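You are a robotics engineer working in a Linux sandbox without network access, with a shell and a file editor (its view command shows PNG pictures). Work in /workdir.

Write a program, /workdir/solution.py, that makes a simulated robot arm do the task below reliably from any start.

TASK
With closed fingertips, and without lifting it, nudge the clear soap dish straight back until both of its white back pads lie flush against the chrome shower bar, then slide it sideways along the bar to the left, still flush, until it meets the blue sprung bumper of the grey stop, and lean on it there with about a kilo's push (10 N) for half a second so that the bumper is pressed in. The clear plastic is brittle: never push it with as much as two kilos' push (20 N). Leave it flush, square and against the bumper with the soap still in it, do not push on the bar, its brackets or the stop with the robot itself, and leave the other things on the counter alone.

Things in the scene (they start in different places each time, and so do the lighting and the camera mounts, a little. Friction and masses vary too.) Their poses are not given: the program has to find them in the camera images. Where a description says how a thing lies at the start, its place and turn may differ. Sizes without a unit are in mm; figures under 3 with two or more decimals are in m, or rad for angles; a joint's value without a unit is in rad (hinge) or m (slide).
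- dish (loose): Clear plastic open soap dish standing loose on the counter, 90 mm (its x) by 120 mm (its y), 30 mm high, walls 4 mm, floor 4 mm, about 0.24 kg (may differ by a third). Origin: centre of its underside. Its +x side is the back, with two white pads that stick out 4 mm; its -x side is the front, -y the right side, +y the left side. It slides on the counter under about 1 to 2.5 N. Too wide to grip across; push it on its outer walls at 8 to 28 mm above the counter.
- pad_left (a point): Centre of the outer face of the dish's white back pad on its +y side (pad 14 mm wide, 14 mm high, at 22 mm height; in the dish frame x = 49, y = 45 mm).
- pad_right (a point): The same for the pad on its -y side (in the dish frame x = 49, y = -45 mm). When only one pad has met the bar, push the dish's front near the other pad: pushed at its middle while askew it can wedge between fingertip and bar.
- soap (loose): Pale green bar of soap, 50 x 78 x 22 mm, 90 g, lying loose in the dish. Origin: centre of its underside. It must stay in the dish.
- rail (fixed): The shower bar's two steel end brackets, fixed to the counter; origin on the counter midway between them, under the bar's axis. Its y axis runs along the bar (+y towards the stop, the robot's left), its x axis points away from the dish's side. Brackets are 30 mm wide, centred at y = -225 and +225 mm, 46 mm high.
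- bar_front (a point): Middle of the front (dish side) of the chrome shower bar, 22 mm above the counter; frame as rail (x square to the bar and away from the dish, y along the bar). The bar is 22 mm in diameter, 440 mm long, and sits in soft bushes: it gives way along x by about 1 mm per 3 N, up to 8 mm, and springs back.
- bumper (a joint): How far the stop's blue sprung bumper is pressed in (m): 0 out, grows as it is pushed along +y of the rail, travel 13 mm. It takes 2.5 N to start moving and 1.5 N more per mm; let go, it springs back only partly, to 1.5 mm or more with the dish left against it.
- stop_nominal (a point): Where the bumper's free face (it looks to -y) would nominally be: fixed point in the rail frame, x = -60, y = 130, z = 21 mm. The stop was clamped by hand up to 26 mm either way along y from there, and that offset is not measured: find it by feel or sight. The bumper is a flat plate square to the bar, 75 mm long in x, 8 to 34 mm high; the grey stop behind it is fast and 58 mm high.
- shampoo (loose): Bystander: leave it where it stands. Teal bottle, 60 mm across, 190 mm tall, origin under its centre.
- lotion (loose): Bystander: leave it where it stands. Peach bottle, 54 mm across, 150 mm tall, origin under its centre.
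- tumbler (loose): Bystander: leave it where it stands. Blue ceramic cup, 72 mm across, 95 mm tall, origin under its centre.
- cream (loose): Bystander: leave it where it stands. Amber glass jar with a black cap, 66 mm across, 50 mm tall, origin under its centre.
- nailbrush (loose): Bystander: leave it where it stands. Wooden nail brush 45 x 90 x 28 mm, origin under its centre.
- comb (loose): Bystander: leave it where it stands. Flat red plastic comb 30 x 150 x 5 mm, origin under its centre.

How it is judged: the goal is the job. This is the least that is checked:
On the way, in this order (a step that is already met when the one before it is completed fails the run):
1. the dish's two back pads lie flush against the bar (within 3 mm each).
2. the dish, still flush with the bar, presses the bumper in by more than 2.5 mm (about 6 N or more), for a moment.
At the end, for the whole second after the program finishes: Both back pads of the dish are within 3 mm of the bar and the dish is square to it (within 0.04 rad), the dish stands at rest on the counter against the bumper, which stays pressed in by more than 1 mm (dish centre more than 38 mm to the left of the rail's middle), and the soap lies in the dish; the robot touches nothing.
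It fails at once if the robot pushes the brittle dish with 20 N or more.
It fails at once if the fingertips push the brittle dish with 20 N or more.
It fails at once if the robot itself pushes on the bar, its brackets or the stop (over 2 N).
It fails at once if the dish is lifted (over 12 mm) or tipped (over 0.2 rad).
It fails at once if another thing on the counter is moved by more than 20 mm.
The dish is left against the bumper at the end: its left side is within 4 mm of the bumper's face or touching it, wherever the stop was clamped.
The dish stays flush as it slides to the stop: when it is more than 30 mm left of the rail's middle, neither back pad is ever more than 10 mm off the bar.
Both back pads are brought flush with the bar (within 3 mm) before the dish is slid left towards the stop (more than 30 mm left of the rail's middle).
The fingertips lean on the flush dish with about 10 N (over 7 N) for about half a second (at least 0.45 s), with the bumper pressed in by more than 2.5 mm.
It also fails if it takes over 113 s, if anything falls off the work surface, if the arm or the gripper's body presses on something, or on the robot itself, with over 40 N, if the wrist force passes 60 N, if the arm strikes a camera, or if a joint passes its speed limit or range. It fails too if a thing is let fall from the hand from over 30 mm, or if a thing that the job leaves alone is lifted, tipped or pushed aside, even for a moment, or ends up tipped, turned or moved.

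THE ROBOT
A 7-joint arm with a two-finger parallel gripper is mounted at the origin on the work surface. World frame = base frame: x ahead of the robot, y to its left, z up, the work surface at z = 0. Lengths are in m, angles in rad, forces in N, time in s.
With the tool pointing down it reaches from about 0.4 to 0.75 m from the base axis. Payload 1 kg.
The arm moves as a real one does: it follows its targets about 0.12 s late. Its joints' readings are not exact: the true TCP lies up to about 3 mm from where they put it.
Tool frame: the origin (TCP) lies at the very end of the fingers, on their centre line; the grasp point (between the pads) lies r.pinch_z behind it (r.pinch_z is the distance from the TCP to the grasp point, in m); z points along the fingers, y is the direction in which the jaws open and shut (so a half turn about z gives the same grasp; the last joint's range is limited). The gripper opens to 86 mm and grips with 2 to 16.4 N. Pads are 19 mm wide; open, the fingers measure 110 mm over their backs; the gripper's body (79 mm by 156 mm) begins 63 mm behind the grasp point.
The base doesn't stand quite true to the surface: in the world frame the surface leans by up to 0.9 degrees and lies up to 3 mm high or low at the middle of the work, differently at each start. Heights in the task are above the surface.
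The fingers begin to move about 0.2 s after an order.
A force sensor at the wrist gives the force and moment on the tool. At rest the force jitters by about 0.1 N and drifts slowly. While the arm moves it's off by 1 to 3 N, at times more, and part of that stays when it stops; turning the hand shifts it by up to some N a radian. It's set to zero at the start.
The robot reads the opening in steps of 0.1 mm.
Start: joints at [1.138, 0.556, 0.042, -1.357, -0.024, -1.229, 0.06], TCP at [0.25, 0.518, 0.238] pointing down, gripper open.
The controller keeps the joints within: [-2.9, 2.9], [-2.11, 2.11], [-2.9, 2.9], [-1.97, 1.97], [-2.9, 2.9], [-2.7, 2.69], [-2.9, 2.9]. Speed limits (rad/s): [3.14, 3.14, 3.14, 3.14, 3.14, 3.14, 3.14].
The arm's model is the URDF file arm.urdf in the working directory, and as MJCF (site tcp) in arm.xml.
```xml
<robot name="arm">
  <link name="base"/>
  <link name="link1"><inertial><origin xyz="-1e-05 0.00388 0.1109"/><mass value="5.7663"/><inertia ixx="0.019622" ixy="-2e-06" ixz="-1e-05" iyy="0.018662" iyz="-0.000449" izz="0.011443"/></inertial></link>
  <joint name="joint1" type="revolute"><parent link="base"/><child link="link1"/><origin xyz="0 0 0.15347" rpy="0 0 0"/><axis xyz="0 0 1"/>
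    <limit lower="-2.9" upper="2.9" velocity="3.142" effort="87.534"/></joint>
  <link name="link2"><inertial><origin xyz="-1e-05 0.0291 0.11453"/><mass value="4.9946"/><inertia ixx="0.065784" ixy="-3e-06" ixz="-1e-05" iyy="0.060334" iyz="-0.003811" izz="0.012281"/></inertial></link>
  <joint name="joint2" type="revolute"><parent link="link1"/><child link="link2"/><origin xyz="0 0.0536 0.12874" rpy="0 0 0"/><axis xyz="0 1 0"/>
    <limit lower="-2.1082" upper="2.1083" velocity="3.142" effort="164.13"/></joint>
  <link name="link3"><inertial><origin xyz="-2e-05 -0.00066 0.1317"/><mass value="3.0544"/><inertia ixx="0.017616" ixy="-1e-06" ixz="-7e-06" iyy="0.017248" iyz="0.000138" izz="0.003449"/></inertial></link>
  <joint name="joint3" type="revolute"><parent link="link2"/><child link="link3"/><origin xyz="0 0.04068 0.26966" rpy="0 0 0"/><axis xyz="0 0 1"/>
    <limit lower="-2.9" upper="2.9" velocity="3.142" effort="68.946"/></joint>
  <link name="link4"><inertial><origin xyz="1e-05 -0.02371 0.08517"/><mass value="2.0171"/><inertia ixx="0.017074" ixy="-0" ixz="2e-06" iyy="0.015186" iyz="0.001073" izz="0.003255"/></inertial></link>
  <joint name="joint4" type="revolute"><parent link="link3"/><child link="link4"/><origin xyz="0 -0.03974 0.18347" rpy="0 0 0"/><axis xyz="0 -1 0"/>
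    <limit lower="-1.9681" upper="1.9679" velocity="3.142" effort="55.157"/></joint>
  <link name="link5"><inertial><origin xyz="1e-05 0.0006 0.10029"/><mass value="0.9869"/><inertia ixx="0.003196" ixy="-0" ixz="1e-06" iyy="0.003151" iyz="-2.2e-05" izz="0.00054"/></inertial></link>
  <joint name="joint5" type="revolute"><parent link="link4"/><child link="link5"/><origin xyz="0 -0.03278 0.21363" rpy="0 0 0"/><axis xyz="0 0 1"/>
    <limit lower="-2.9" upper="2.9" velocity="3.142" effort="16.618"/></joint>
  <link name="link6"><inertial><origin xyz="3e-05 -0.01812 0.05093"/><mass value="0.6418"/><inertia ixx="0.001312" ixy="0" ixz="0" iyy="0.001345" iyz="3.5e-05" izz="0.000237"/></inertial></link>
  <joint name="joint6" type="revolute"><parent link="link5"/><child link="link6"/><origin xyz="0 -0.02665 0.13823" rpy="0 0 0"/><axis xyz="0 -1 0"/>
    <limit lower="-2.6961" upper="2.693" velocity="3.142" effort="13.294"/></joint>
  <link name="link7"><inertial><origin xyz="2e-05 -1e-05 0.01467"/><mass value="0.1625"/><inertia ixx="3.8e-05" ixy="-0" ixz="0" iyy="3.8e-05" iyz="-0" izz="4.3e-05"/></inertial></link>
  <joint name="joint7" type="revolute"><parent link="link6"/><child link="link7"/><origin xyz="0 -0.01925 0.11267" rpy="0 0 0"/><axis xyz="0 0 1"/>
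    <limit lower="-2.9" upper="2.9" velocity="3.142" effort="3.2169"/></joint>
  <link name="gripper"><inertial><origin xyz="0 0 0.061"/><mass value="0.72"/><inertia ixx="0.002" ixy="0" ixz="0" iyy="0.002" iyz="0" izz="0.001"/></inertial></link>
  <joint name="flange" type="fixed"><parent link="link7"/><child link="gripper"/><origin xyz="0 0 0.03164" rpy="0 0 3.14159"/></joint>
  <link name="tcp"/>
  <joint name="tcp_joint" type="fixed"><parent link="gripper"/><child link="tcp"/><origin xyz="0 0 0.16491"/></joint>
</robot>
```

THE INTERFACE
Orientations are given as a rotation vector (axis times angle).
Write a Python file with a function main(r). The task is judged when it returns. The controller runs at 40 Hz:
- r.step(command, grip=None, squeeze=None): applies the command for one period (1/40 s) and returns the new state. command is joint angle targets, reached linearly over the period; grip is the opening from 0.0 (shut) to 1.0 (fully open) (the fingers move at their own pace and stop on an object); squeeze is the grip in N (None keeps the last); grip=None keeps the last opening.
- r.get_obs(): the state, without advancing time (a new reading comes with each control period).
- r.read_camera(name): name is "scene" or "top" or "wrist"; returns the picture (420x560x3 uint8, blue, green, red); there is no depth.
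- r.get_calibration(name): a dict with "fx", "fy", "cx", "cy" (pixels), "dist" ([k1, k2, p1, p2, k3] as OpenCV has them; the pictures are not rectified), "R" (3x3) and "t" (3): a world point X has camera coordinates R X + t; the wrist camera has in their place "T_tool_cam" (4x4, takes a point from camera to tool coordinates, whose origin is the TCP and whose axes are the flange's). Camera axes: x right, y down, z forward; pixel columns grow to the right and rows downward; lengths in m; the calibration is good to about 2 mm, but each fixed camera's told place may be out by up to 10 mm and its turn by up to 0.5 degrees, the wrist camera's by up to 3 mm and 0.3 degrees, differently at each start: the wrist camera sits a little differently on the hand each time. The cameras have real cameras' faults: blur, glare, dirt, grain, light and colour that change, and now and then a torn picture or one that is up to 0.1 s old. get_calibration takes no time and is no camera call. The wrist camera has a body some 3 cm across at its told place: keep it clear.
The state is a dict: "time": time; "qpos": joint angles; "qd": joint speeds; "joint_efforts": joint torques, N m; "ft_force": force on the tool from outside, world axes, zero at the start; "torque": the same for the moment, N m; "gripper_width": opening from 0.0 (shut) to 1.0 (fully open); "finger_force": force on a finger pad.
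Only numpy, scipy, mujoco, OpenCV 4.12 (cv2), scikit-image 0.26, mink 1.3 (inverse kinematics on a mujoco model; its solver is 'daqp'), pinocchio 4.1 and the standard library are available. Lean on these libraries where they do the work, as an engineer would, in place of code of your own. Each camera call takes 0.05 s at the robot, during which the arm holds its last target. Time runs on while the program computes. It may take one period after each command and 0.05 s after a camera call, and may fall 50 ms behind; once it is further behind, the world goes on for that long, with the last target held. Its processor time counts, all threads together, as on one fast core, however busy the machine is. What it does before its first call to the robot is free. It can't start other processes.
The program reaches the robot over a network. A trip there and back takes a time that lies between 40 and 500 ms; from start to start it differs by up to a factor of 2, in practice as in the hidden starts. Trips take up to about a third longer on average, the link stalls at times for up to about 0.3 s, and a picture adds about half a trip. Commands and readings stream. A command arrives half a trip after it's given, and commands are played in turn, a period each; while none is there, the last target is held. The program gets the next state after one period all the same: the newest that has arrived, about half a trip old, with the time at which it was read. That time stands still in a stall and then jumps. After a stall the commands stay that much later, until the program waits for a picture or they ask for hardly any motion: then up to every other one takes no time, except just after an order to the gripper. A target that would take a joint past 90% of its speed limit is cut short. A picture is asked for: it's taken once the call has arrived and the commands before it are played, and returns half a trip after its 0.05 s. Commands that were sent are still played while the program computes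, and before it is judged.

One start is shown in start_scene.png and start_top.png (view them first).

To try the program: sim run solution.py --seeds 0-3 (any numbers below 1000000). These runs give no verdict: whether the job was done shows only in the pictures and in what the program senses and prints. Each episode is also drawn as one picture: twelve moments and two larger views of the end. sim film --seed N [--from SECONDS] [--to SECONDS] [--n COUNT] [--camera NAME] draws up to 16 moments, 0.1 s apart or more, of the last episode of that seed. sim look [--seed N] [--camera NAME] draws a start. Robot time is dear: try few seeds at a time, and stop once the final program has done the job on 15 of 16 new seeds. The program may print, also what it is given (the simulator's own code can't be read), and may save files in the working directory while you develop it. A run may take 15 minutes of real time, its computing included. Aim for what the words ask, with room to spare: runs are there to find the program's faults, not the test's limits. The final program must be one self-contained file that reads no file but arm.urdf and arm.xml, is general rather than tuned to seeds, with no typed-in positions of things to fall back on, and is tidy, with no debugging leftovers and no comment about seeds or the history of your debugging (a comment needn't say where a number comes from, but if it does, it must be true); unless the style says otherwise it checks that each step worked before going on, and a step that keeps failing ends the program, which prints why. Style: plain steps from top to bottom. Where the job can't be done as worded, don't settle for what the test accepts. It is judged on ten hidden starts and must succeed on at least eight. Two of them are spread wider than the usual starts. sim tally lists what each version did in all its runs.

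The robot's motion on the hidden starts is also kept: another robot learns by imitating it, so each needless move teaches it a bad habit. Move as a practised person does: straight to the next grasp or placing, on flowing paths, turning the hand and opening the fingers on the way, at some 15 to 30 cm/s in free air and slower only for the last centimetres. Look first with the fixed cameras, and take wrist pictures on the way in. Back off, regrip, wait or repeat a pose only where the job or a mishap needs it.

View /workdir/start_scene.png

View /workdir/start_top.png

```bash
cd /workdir; ls -la; cat arm.xml; sim --help; nproc
```

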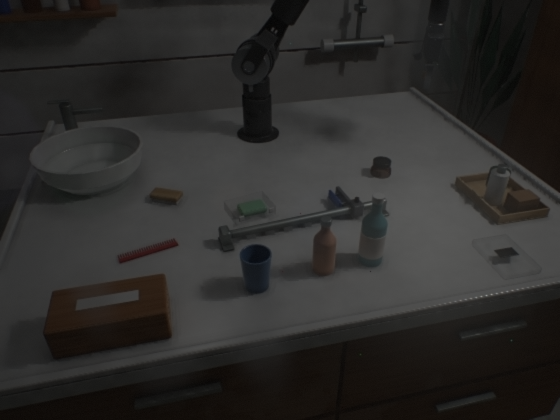

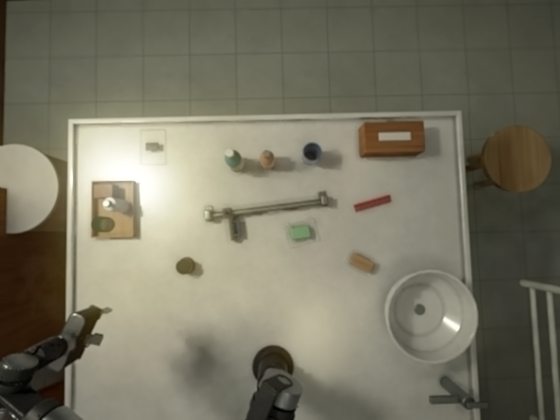

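```text
total 436
drwxr-xr-x  3 agent agent   4096 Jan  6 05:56 .
drwxr-xr-x 23 root  root    4096 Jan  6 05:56 ..
-rw-r--r--  1 agent agent   3485 Jan  1  1970 arm.urdf
-rw-r--r--  1 agent agent   2420 Jan  1  1970 arm.xml
drwxr-xr-x  2 agent agent   4096 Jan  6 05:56 pics
-rw-r--r--  1 agent agent 212889 Jan  1  1970 start_scene.png
-rw-r--r--  1 agent agent 210631 Jan  1  1970 start_top.png
<mujoco model="arm">
  <compiler angle="radian" eulerseq="XYZ"/>
  <worldbody>
    <body name="link1" pos="0 0 0.15347" euler="0 0 0">
      <joint name="joint1" axis="0 0 1" range="-2.9 2.9" armature="1.2"/>
      <inertial pos="-1e-05 0.00388 0.1109" mass="5.7663" fullinertia="0.019622 0.018662 0.011443 -2e-06 -1e-05 -0.000449"/>
      <body name="link2" pos="0 0.0536 0.12874" euler="0 0 0">
        <joint name="joint2" axis="0 1 0" range="-2.1082 2.1083" armature="2.99"/>
        <inertial pos="-1e-05 0.0291 0.11453" mass="4.9946" fullinertia="0.065784 0.060334 0.012281 -3e-06 -1e-05 -0.003811"/>
        <body name="link3" pos="0 0.04068 0.26966" euler="0 0 0">
          <joint name="joint3" axis="0 0 1" range="-2.9 2.9" armature="0.602"/>
          <inertial pos="-2e-05 -0.00066 0.1317" mass="3.0544" fullinertia="0.017616 0.017248 0.003449 -1e-06 -7e-06 0.000138"/>
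          <body name="link4" pos="0 -0.03974 0.18347" euler="0 0 0">
            <joint name="joint4" axis="0 -1 0" range="-1.9681 1.9679" armature="0.567"/>
            <inertial pos="1e-05 -0.02371 0.08517" mass="2.0171" fullinertia="0.017074 0.015186 0.003255 -0 2e-06 0.001073"/>
            <body name="link5" pos="0 -0.03278 0.21363" euler="0 0 0">
              <joint name="joint5" axis="0 0 1" range="-2.9 2.9" armature="0.107"/>
              <inertial pos="1e-05 0.0006 0.10029" mass="0.9869" fullinertia="0.003196 0.003151 0.00054 -0 1e-06 -2.2e-05"/>
              <body name="link6" pos="0 -0.02665 0.13823" euler="0 0 0">
                <joint name="joint6" axis="0 -1 0" range="-2.6961 2.693" armature="0.075"/>
                <inertial pos="3e-05 -0.01812 0.05093" mass="0.6418" fullinertia="0.001312 0.001345 0.000237 0 0 3.5e-05"/>
                <body name="link7" pos="0 -0.01925 0.11267" euler="0 0 0">
                  <joint name="joint7" axis="0 0 1" range="-2.9 2.9" armature="0.00458"/>
                  <inertial pos="2e-05 -1e-05 0.01467" mass="0.1625" fullinertia="3.8e-05 3.8e-05 4.3e-05 -0 0 -0"/>
                  <body name="gripper" pos="0 0 0.03164" euler="0 0 3.14159">
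                    <inertial pos="0 0 0.061" mass="0.72" diaginertia="0.002 0.002 0.001"/>
                    <site name="tcp" pos="0 0 0.16491"/>
                  </body>
                </body>
              </body>
            </body>
          </body>
        </body>
      </body>
    </body>
  </worldbody>
</mujoco>usage: sim [-h] {run,look,film,tally} ...

positional arguments:
  {run,look,film,tally}

options:
  -h, --help            show this help message and exit
4
```

```bash
cd /workdir; for c in run look film tally; do sim $c --help; done; sim look --seed 1 --camera wrist; sim look --seed 1 --camera top;  sim look --seed 2; ls pics
```

```text
usage: sim run [-h] [--seeds SEEDS] [--film] program

positional arguments:
  program

options:
  -h, --help     show this help message and exit
  --seeds SEEDS
  --film
usage: sim look [-h] [--seed SEED] [--camera CAMERA]

options:
  -h, --help       show this help message and exit
  --seed SEED
  --camera CAMERA
usage: sim film [-h] [--seed SEED] [--from START] [--to STOP] [--n N]
                [--camera CAMERA]

options:
  -h, --help       show this help message and exit
  --seed SEED
  --from START
  --to STOP
  --n N
  --camera CAMERA
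usage: sim tally [-h] [program]

positional arguments:
  program

options:
  -h, --help  show this help message and exit
picture: /workdir/pics/look_1.png
picture: /workdir/pics/look_2.png
picture: /workdir/pics/look_3.png
look_1.png
look_2.png
look_3.png
```

View /workdir/pics/look_1.png

View /workdir/pics/look_2.png

View /workdir/pics/look_3.png

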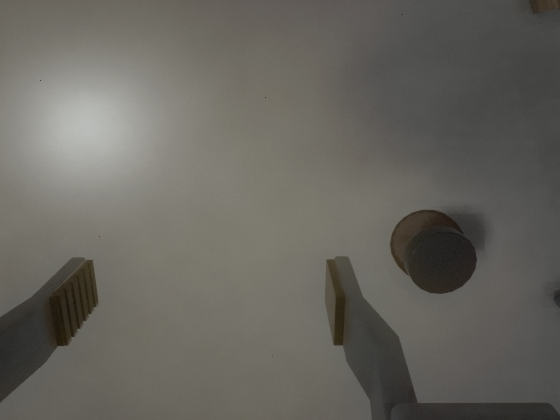

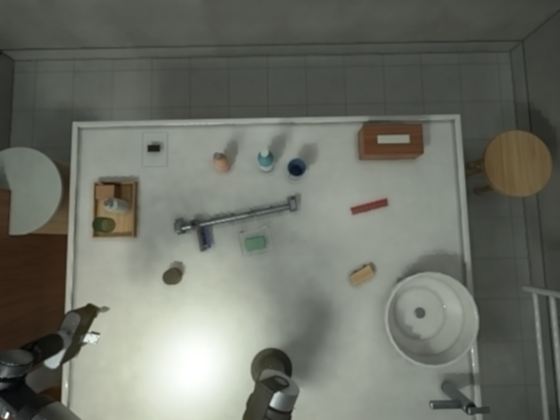

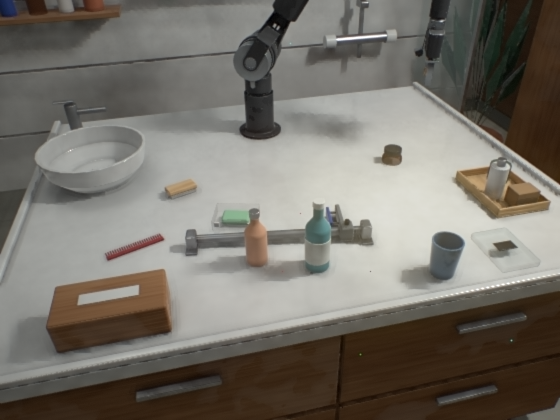

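```bash
cd /workdir; mkdir -p dev data; cat > dev/grab.py <<'E'
import pickle, time, numpy as np
def main(r):
    d={'obs':r.get_obs(),'pinch':r.pinch_z}
    for n in ('top','scene','wrist'):
        d['cal_'+n]=r.get_calibration(n)
        t=r.get_obs()['time']
        d[n]=[r.read_camera(n) for _ in range(2 if n=='top' else 1)]
        print(n, t, r.get_obs()['time'], d['cal_'+n])
    print(d['obs'], r.pinch_z, [a for a in dir(r) if not a.startswith('_')])
    pickle.dump(d,open('data/g_%d.pkl'%(time.time()*1000),'wb'))
E
sim run dev/grab.py --seeds 0-3; ls data
```

```text
seed 0: ran (2.33 s)
  peaks (forces smoothed over 0.04 s; joint_speed as a share of its limit): {'wrist_N': 0.12, 'joint_speed': 0.0}
  printed:
    top 0.0 0.45 {'fx': 305.9816666666667, 'fy': 305.795, 'cx': 280.67833333333334, 'cy': 213.79333333333335, 'dist': array([0., 0., 0., 0., 0.]), 'R': array([[-0.01019684, -0.99992686, -0.00650318],
           [-0.99727088,  0.0106449 , -0.07305808],
           [ 0.07312196,  0.00574047, -0.99730649]]), 't': array([-0.04828789,  0.59069624,  1.14853   ])}
    scene 0.45 0.7083 {'fx': 469.04374999999993, 'fy': 469.04374999999993, 'cx': 279.5, 'cy': 209.5, 'dist': array([0., 0., 0., 0., 0.]), 'R': array([[ 0.22943622,  0.97320263,  0.01535145],
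           [ 0.55482683, -0.11781122, -0.82358224],
           [-0.79970383,  0.197477  , -0.56698909]]), 't': array([-0.09515733, -0.28062482,  1.77536199])}
    wrist 0.7083 0.9583 {'fx': 430.6225, 'fy': 430.6225, 'cx': 276.805, 'cy': 189.98749999999998, 'dist': array([0., 0., 0., 0., 0.]), 'T_tool_cam': array([[ 9.33157919e-05, -9.56060256e-01, -2.93170219e-01,
             7.81447738e-02],
           [ 9.99999856e-01, -6.56661361e-05,  5.32443445e-04,
             2.30031325e-02],
           [-5.28299372e-04, -2.93170227e-01,  9.56060113e-01,
            -1.44730295e-01],
           [ 0.00000000e+00,  0.00000000e+00,  0.00000000e+00,
             1.00000000e+00]])}
    {'time': 0.0, 'qpos': array([ 1.13759333,  0.55587416,  0.04360465, -1.35714828, -0.02158492,
           -1.22931221,  0.06030342]), 'qd': array([-0.00772768, -0.00140312, -0.00487799,  0.00154323, -0.00154698,
            0.00325118,  0.00073588]), 'joint_efforts': array([ -0.11125474, -40.35960697,  -1.78917856,  12.53658445,
            -0.64034278,  -0.08587753,   0.04981971]), 'ft_force': array([0., 0., 0.]), 'torque': array([-0.00234568, -0.00151728, -0.00352828]), 'finger_force': 0.0, 'gripper_width': 0.9999532382511106} 0.0115 ['MotionError', 'get_calibration', 'get_obs', 'pinch_z', 'read_camera', 'step']
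seed 1: ran (2.5 s)
  peaks (forces smoothed over 0.04 s; joint_speed as a share of its limit): {'wrist_N': 0.11, 'joint_speed': 0.0}
  printed:
    top 0.0 0.5167 {'fx': 305.9816666666667, 'fy': 305.795, 'cx': 280.67833333333334, 'cy': 213.79333333333335, 'dist': array([0., 0., 0., 0., 0.]), 'R': array([[-0.02005126, -0.99979122, -0.00393198],
           [-0.99726284,  0.02028019, -0.0711023 ],
           [ 0.0711672 ,  0.00249553, -0.99746128]]), 't': array([-0.02346556,  0.58186934,  1.16623367])}
    scene 0.5167 0.8167 {'fx': 469.04374999999993, 'fy': 469.04374999999993, 'cx': 279.5, 'cy': 209.5, 'dist': array([0., 0., 0., 0., 0.]), 'R': array([[ 0.25130923,  0.96788687,  0.0062195 ],
           [ 0.52559835, -0.13106878, -0.8405756 ],
           [-0.81276691,  0.21451337, -0.54165854]]), 't': array([-0.11482935, -0.27978336,  1.76524713])}
    wrist 0.8167 1.1167 {'fx': 430.6225, 'fy': 430.6225, 'cx': 276.805, 'cy': 189.98749999999998, 'dist': array([0., 0., 0., 0., 0.]), 'T_tool_cam': array([[ 9.33157919e-05, -9.56060256e-01, -2.93170219e-01,
             7.81447867e-02],
           [ 9.99999856e-01, -6.56661361e-05,  5.32443445e-04,
             2.30026331e-02],
           [-5.28299372e-04, -2.93170227e-01,  9.56060113e-01,
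            -1.44729495e-01],
           [ 0.00000000e+00,  0.00000000e+00,  0.00000000e+00,
             1.00000000e+00]])}
    {'time': 0.0, 'qpos': array([ 1.13788026,  0.55587457,  0.0436706 , -1.35715116, -0.02150316,
           -1.22940635,  0.06030089]), 'qd': array([-0.00827866, -0.00085326, -0.00178536,  0.00217251, -0.00172354,
            0.00224804,  0.00087105]), 'joint_efforts': array([-4.24044360e-01, -3.99279005e+01, -1.75624376e+00,  1.26763557e+01,
           -6.09231995e-01,  2.61881709e-02,  4.86584083e-02]), 'ft_force': array([0., 0., 0.]), 'torque': array([ 0.00348174, -0.00796607,  0.00235684]), 'finger_force': 0.0, 'gripper_width': 0.9999532382511106} 0.0115 ['MotionError', 'get_calibration', 'get_obs', 'pinch_z', 'read_camera', 'step']
seed 2: ran (2.28 s)
  peaks (forces smoothed over 0.04 s; joint_speed as a share of its limit): {'wrist_N': 0.9, 'joint_speed': 0.01}
  printed:
    top 0.0 0.425 {'fx': 305.9816666666667, 'fy': 305.795, 'cx': 280.67833333333334, 'cy': 213.79333333333335, 'dist': array([0., 0., 0., 0., 0.]), 'R': array([[ 0.01389161, -0.99979873,  0.01447498],
           [-0.99642534, -0.01504825, -0.08312701],
           [ 0.0833281 , -0.01326847, -0.99643383]]), 't': array([-0.06114543,  0.59207208,  1.1667281 ])}
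    scene 0.425 0.675 {'fx': 469.04374999999993, 'fy': 469.04374999999993, 'cx': 279.5, 'cy': 209.5, 'dist': array([0., 0., 0., 0., 0.]), 'R': array([[ 0.22448675,  0.97446224, -0.00538914],
           [ 0.55139304, -0.13158029, -0.82380358],
           [-0.80347459,  0.18196145, -0.56684973]]), 't': array([-0.08220294, -0.30220263,  1.77730824])}
    wrist 0.675 0.9083 {'fx': 430.6225, 'fy': 430.6225, 'cx': 276.805, 'cy': 189.98749999999998, 'dist': array([0., 0., 0., 0., 0.]), 'T_tool_cam': array([[ 9.33157919e-05, -9.56060256e-01, -2.93170219e-01,
             7.81455644e-02],
           [ 9.99999856e-01, -6.56661361e-05,  5.32443445e-04,
             2.30009489e-02],
           [-5.28299372e-04, -2.93170227e-01,  9.56060113e-01,
            -1.44728012e-01],
           [ 0.00000000e+00,  0.00000000e+00,  0.00000000e+00,
             1.00000000e+00]])}
    {'time': 0.0, 'qpos': array([ 1.13758324,  0.56670512,  0.04380336, -1.35828568, -0.02137107,
           -1.22931126,  0.0603006 ]), 'qd': array([-0.00141099,  0.01225074,  0.00284462, -0.00817756,  0.00241517,
            0.00339819,  0.00036772]), 'joint_efforts': array([-3.58171563e-02, -3.02788979e+01, -1.81833274e+00,  1.23324643e+01,
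           -6.17234871e-01, -4.41654603e-02, -8.35924783e-03]), 'ft_force': array([0., 0., 0.]), 'torque': array([ 0.00087687,  0.00457466, -0.00249153]), 'finger_force': 0.0, 'gripper_width': 0.9999532382511106} 0.0115 ['MotionError', 'get_calibration', 'get_obs', 'pinch_z', 'read_camera', 'step']
seed 3: ran (2.44 s)
  peaks (forces smoothed over 0.04 s; joint_speed as a share of its limit): {'wrist_N': 0.18, 'joint_speed': 0.0}
  printed:
    top 0.0 0.5 {'fx': 305.9816666666667, 'fy': 305.795, 'cx': 280.67833333333334, 'cy': 213.79333333333335, 'dist': array([0., 0., 0., 0., 0.]), 'R': array([[ 0.0236856 , -0.99966263, -0.01065899],
           [-0.99769816, -0.02295871, -0.0638066 ],
           [ 0.06354036,  0.01214575, -0.99790536]]), 't': array([-0.04462513,  0.56632512,  1.17670249])}
    scene 0.5 0.7833 {'fx': 469.04374999999993, 'fy': 469.04374999999993, 'cx': 279.5, 'cy': 209.5, 'dist': array([0., 0., 0., 0., 0.]), 'R': array([[ 2.27779857e-01,  9.73712552e-01,  4.49416549e-04],
           [ 5.65219219e-01, -1.31845457e-01, -8.14336546e-01],
           [-7.92870463e-01,  1.85743481e-01, -5.80392788e-01]]), 't': array([-0.08044922, -0.31679603,  1.77438087])}
    wrist 0.7833 1.0667 {'fx': 430.6225, 'fy': 430.6225, 'cx': 276.805, 'cy': 189.98749999999998, 'dist': array([0., 0., 0., 0., 0.]), 'T_tool_cam': array([[ 9.33157919e-05, -9.56060256e-01, -2.93170219e-01,
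             7.81452059e-02],
           [ 9.99999856e-01, -6.56661361e-05,  5.32443445e-04,
             2.30024360e-02],
           [-5.28299372e-04, -2.93170227e-01,  9.56060113e-01,
            -1.44729854e-01],
           [ 0.00000000e+00,  0.00000000e+00,  0.00000000e+00,
             1.00000000e+00]])}
    {'time': 0.0, 'qpos': array([ 1.13716213,  0.55587775,  0.04341755, -1.3571443 , -0.021717  ,
           -1.22929874,  0.06030047]), 'qd': array([-3.93797388e-03,  7.14742579e-04, -2.48597410e-03,  7.13262386e-05,
           -1.43278181e-03, -1.31226053e-03, -4.57932676e-06]), 'joint_efforts': array([ 4.21007950e-01, -4.04122853e+01, -1.65553597e+00,  1.24679102e+01,
           -5.98799503e-01,  1.16886183e-02,  6.03948600e-02]), 'ft_force': array([0., 0., 0.]), 'torque': array([-0.00231725, -0.0032214 , -0.00492608]), 'finger_force': 0.0, 'gripper_width': 0.9999532382511106} 0.0115 ['MotionError', 'get_calibration', 'get_obs', 'pinch_z', 'read_camera', 'step']
4 run
g_1799215057741.pkl
g_1799215057751.pkl
g_1799215057760.pkl
g_1799215058324.pkl
```

```bash
cd /workdir; cat > dev/rect.py <<'E'
import pickle,glob,cv2,numpy as np
out=[]
for f in sorted(glob.glob('data/g_*.pkl')):
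    d=pickle.load(open(f,'rb')); row=[]
    for n in ('top','scene'):
        c=d['cal_'+n]
        xs=np.arange(0.9,0.3,-0.001); ys=np.arange(0.42,-0.38,-0.001)
        X,Y=np.meshgrid(xs,ys,indexing='ij')
        P=np.stack([X,Y,0*X+0.022],-1)@c['R'].T+c['t']
        u=c['fx']*P[...,0]/P[...,2]+c['cx'];v=c['fy']*P[...,1]/P[...,2]+c['cy']
        im=cv2.remap(d[n][0],u.astype('f4'),v.astype('f4'),cv2.INTER_CUBIC)
        im=np.clip(im*(170/np.median(im)),0,255).astype('u1')
        row.append(im)
    print(f,d['cal_top']['t'], -d['cal_top']['R'].T@d['cal_top']['t'],-d['cal_scene']['R'].T@d['cal_scene']['t'])
    out.append(np.hstack(row))
cv2.imwrite('pics/r1.png',np.vstack(out[:2]));cv2.imwrite('pics/r2.png',np.vstack(out[2:]))
E
python3 dev/rect.py
cat > dev/fk.py <<'E'
import mujoco,numpy as np
np.set_printoptions(precision=3,suppress=True)
m=mujoco.MjModel.from_xml_path('arm.xml');d=mujoco.MjData(m)
d.qpos[:]=[1.138, 0.556, 0.042, -1.357, -0.024, -1.229, 0.06];mujoco.mj_forward(m,d)
print(d.site_xpos[0],d.site_xmat[0].reshape(3,3))
E
python3 dev/fk.py
```

View /workdir/pics/r1.png

View /workdir/pics/r2.png

```text
data/g_1799215057741.pkl [-0.04462513  0.56632512  1.17670249] [ 0.49131041 -0.04589991  1.20989734] [ 1.6042381  -0.29301338  0.77189543]
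data/g_1799215057751.pkl [-0.02346556  0.58186934  1.16623367] [ 0.49680857 -0.03817146  1.20455291] [ 1.6106458  -0.30419815  0.72169629]
data/g_1799215057760.pkl [-0.06114543  0.59207208  1.1667281 ] [ 0.4935838  -0.03674278  1.2126696 ] [ 1.61310791 -0.28306183  0.75806808]
data/g_1799215058324.pkl [-0.04828789  0.59069624  1.14853   ] [ 0.50460901 -0.06116536  1.18827752] [ 1.5972945  -0.29104654  0.77695406]
[0.25  0.518 0.238] [[ 0.434  0.901  0.   ]
 [ 0.901 -0.434 -0.   ]
 [ 0.     0.    -1.   ]]
```

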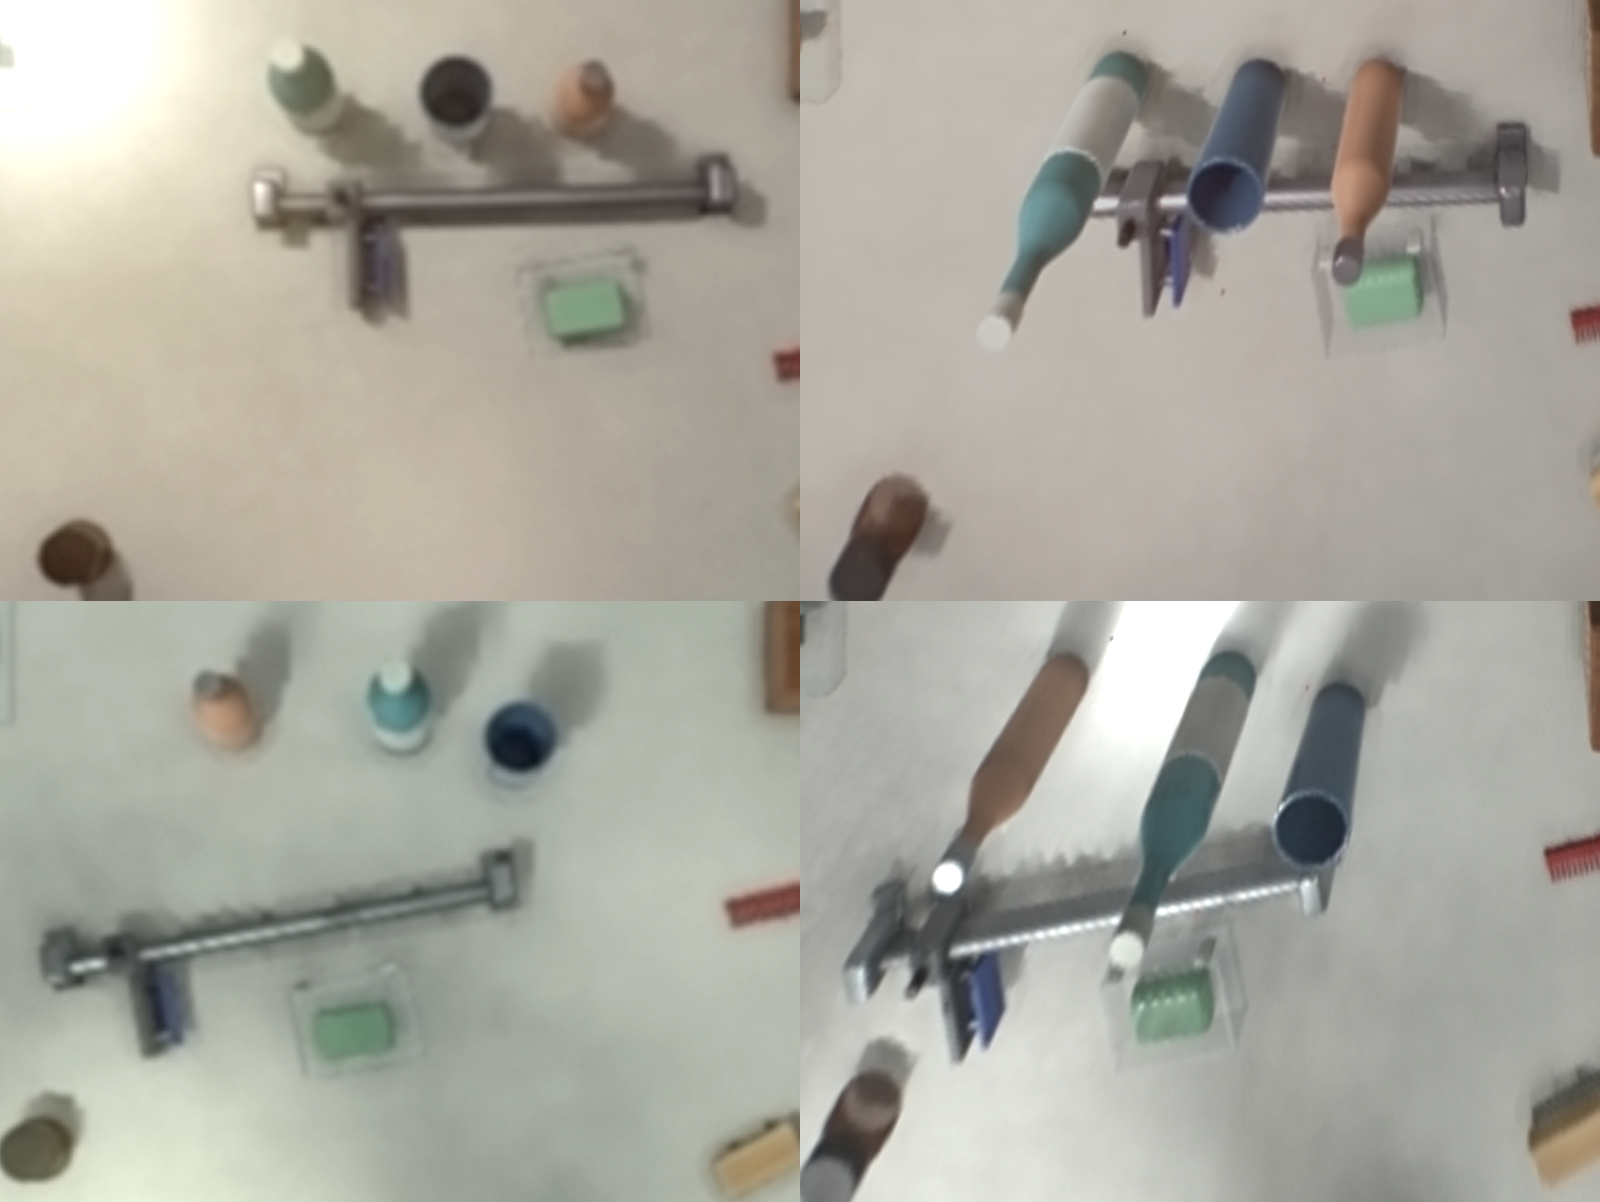

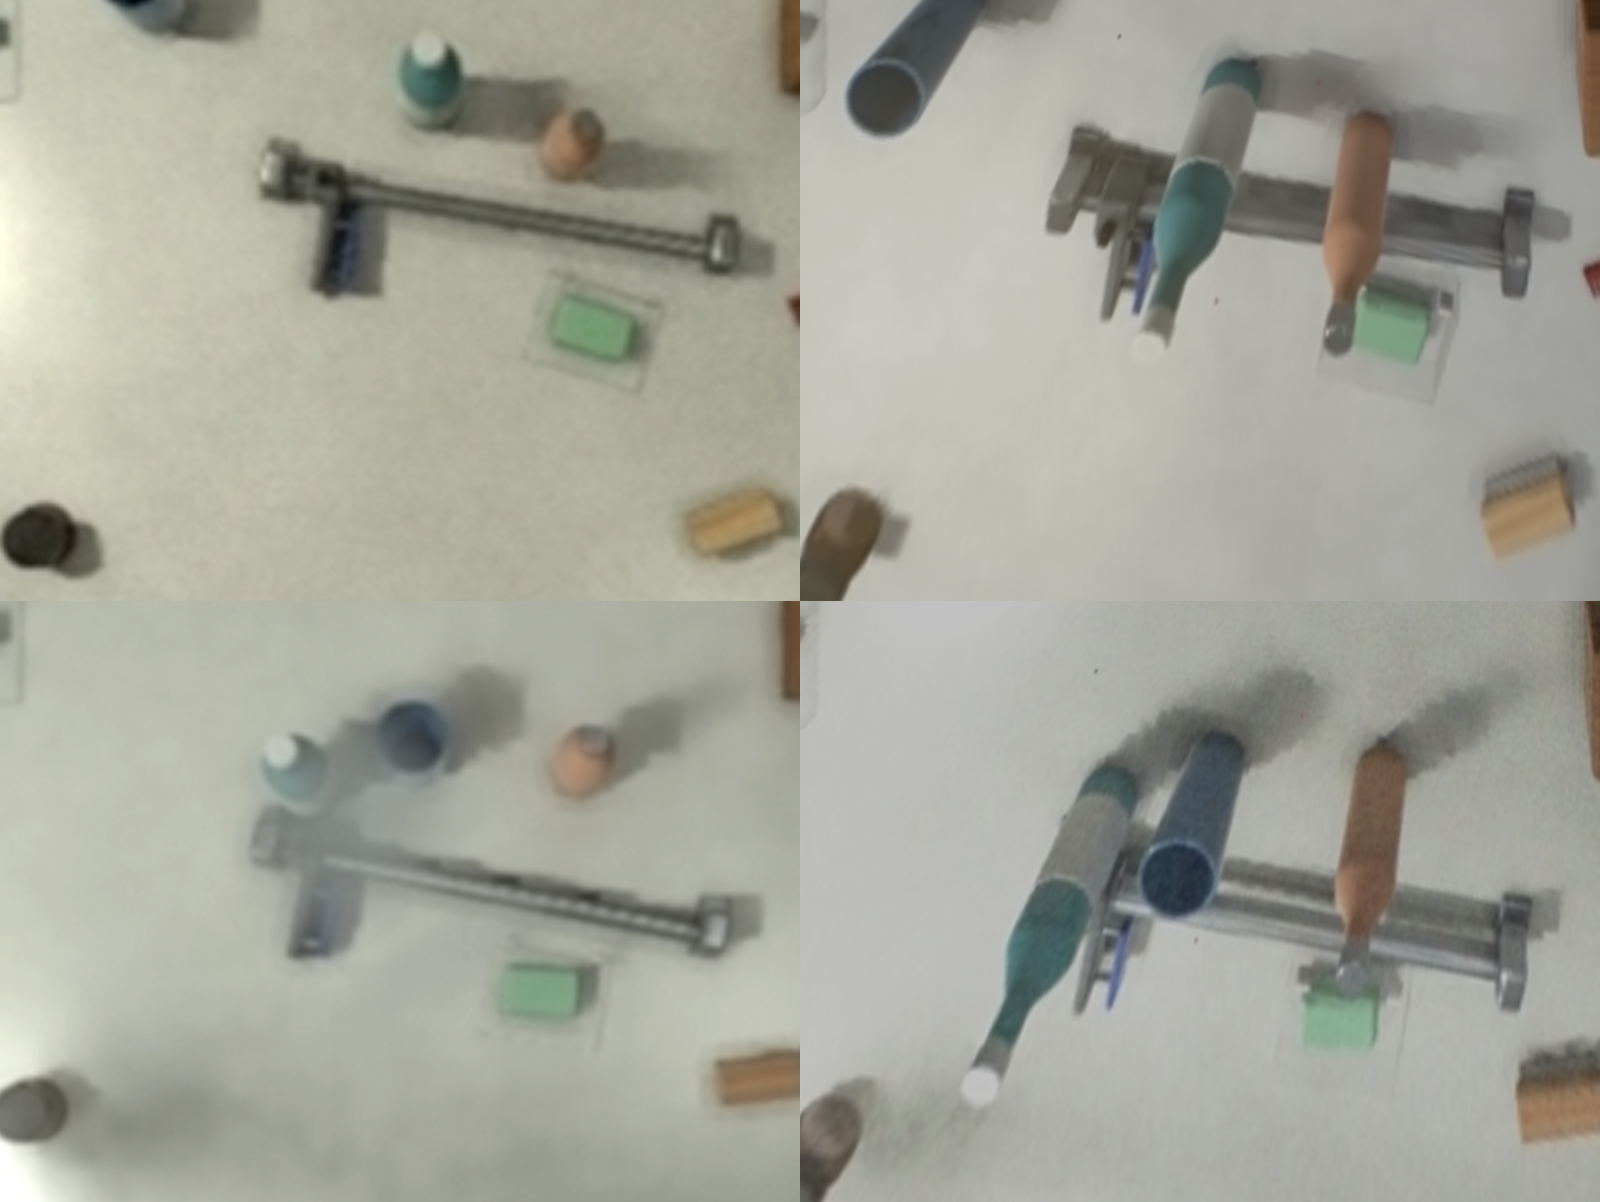

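```bash
cd /workdir; cat > dev/reach.py <<'E'
import mujoco,numpy as np
from scipy.optimize import minimize
from scipy.spatial.transform import Rotation as Ro
np.set_printoptions(precision=2,suppress=True,linewidth=150)
m=mujoco.MjModel.from_xml_path('arm.xml');d=mujoco.MjData(m)
def fk(q):
    d.qpos[:]=q;mujoco.mj_kinematics(m,d);return d.site_xpos[0].copy(),d.site_xmat[0].reshape(3,3).copy()
for tf,ts in ((0,0),(10,0),(0,15),(10,15),(0,25),(10,25)):
  R=Ro.from_euler('xy',[ts,-tf],degrees=True).as_matrix()@np.diag([1,-1,-1.])
  for y in (0.07,-0.1):
    s=''
    for q3 in (-1.2,-0.8,-0.4,0,0.4,0.8,1.2):
        def con(q):
            p,Q=fk(q);return np.r_[p[1]-y,p[2]-0.018,Ro.from_matrix(Q@R.T).as_rotvec(),q[2]-q3]
        o=minimize(lambda q:fk(q)[0][0],[-q3,.6,q3,-1.9,0,-.7,0],constraints={'type':'eq','fun':con},bounds=[(-2.9,2.9),(-2,2),(-2.9,2.9),(-1.93,1.93),(-2.9,2.9),(-2.6,2.6),(-2.9,2.9)],method='SLSQP')
        s+=' %.3f(el z %.2f)'%(o.fun,(fk(o.x),d.xpos[3][2])[1])
    print(tf,ts,y,s,o.x)
E
python3 dev/reach.py; for s in 4 5 6 7 8 9 10 11 12 13 14 15; do sim look --seed $s --camera top; done
```

```text
0 0 0.07  0.358(el z 0.36) 0.375(el z 0.44) 0.411(el z 0.48) 0.459(el z 0.49) 0.504(el z 0.49) 0.539(el z 0.48) 0.563(el z 0.44) [-0.61  0.94  1.2  -1.93 -1.03 -1.07  1.06]
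0 0 -0.1  0.351(el z 0.36) 0.368(el z 0.44) 0.405(el z 0.48) 0.453(el z 0.49) 0.499(el z 0.49) 0.534(el z 0.48) 0.558(el z 0.44) [-0.91  0.94  1.2  -1.93 -1.03 -1.07  0.75]
10 0 0.07  0.411(el z 0.36) 0.425(el z 0.44) 0.460(el z 0.48) 0.518(el z 0.49) 0.566(el z 0.49) 0.599(el z 0.47) 0.620(el z 0.44) [-0.62  0.97  1.2  -1.93 -1.25 -0.99  1.16]
10 0 -0.1  0.404(el z 0.36) 0.418(el z 0.44) 0.449(el z 0.48) 0.504(el z 0.49) 0.557(el z 0.49) 0.593(el z 0.47) 0.615(el z 0.44) [-0.91  0.96  1.2  -1.93 -1.21 -0.95  0.85]
0 15 0.07  0.365(el z 0.35) 0.378(el z 0.43) 0.406(el z 0.47) 0.445(el z 0.49) 0.491(el z 0.49) 0.534(el z 0.48) 0.564(el z 0.44) [-0.74  0.94  1.2  -1.93 -0.83 -0.87  0.81]
0 15 -0.1  0.319(el z 0.35) 0.336(el z 0.43) 0.368(el z 0.47) 0.411(el z 0.49) 0.458(el z 0.49) 0.501(el z 0.48) 0.533(el z 0.44) [-1.05  0.94  1.2  -1.93 -0.76 -0.93  0.47]
10 15 0.07  0.417(el z 0.36) 0.429(el z 0.44) 0.453(el z 0.47) 0.491(el z 0.49) 0.544(el z 0.49) 0.592(el z 0.47) 0.620(el z 0.43) [-0.75  0.97  1.2  -1.93 -1.04 -0.76  0.9 ]
10 15 -0.1  0.370(el z 0.35) 0.384(el z 0.43) 0.413(el z 0.47) 0.454(el z 0.49) 0.505(el z 0.49) 0.555(el z 0.48) 0.588(el z 0.44) [-1.05  0.96  1.2  -1.93 -0.89 -0.78  0.51]
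0 25 0.07  0.361(el z 0.34) 0.374(el z 0.42) 0.399(el z 0.47) 0.434(el z 0.48) 0.476(el z 0.49) 0.521(el z 0.47) 0.557(el z 0.43) [-0.83  0.97  1.2  -1.93 -0.66 -0.78  0.6 ]
0 25 -0.1  0.287(el z 0.33) 0.304(el z 0.42) 0.337(el z 0.47) 0.380(el z 0.48) 0.426(el z 0.49) 0.471(el z 0.47) 0.508(el z 0.44) [-1.15  0.96  1.2  -1.93 -0.57 -0.9   0.26]
10 25 0.07  0.410(el z 0.34) 0.421(el z 0.42) 0.444(el z 0.47) 0.477(el z 0.48) 0.520(el z 0.49) 0.572(el z 0.47) 0.611(el z 0.43) [-0.83  1.    1.2  -1.93 -0.84 -0.65  0.65]
10 25 -0.1  0.334(el z 0.33) 0.350(el z 0.42) 0.380(el z 0.46) 0.421(el z 0.48) 0.468(el z 0.49) 0.518(el z 0.47) 0.559(el z 0.43) [-1.15  0.98  1.2  -1.93 -0.65 -0.74  0.23]
picture: /workdir/pics/look_4.png
picture: /workdir/pics/look_5.png
picture: /workdir/pics/look_6.png
picture: /workdir/pics/look_7.png
picture: /workdir/pics/look_8.png
picture: /workdir/pics/look_9.png
picture: /workdir/pics/look_10.png
picture: /workdir/pics/look_11.png
picture: /workdir/pics/look_12.png
picture: /workdir/pics/look_13.png
picture: /workdir/pics/look_14.png
picture: /workdir/pics/look_15.png
```

```bash
cd /workdir; python3 -c "
import cv2,numpy as np
ims=[cv2.resize(cv2.imread('pics/look_%d.png'%i)[120:320,140:410],None,fx=1.6,fy=1.6,interpolation=cv2.INTER_CUBIC) for i in range(4,16)]
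cv2.imwrite('pics/m.png',np.vstack([np.hstack(ims[i:i+4]) for i in (0,4,8)]))"
```

View /workdir/pics/m.png

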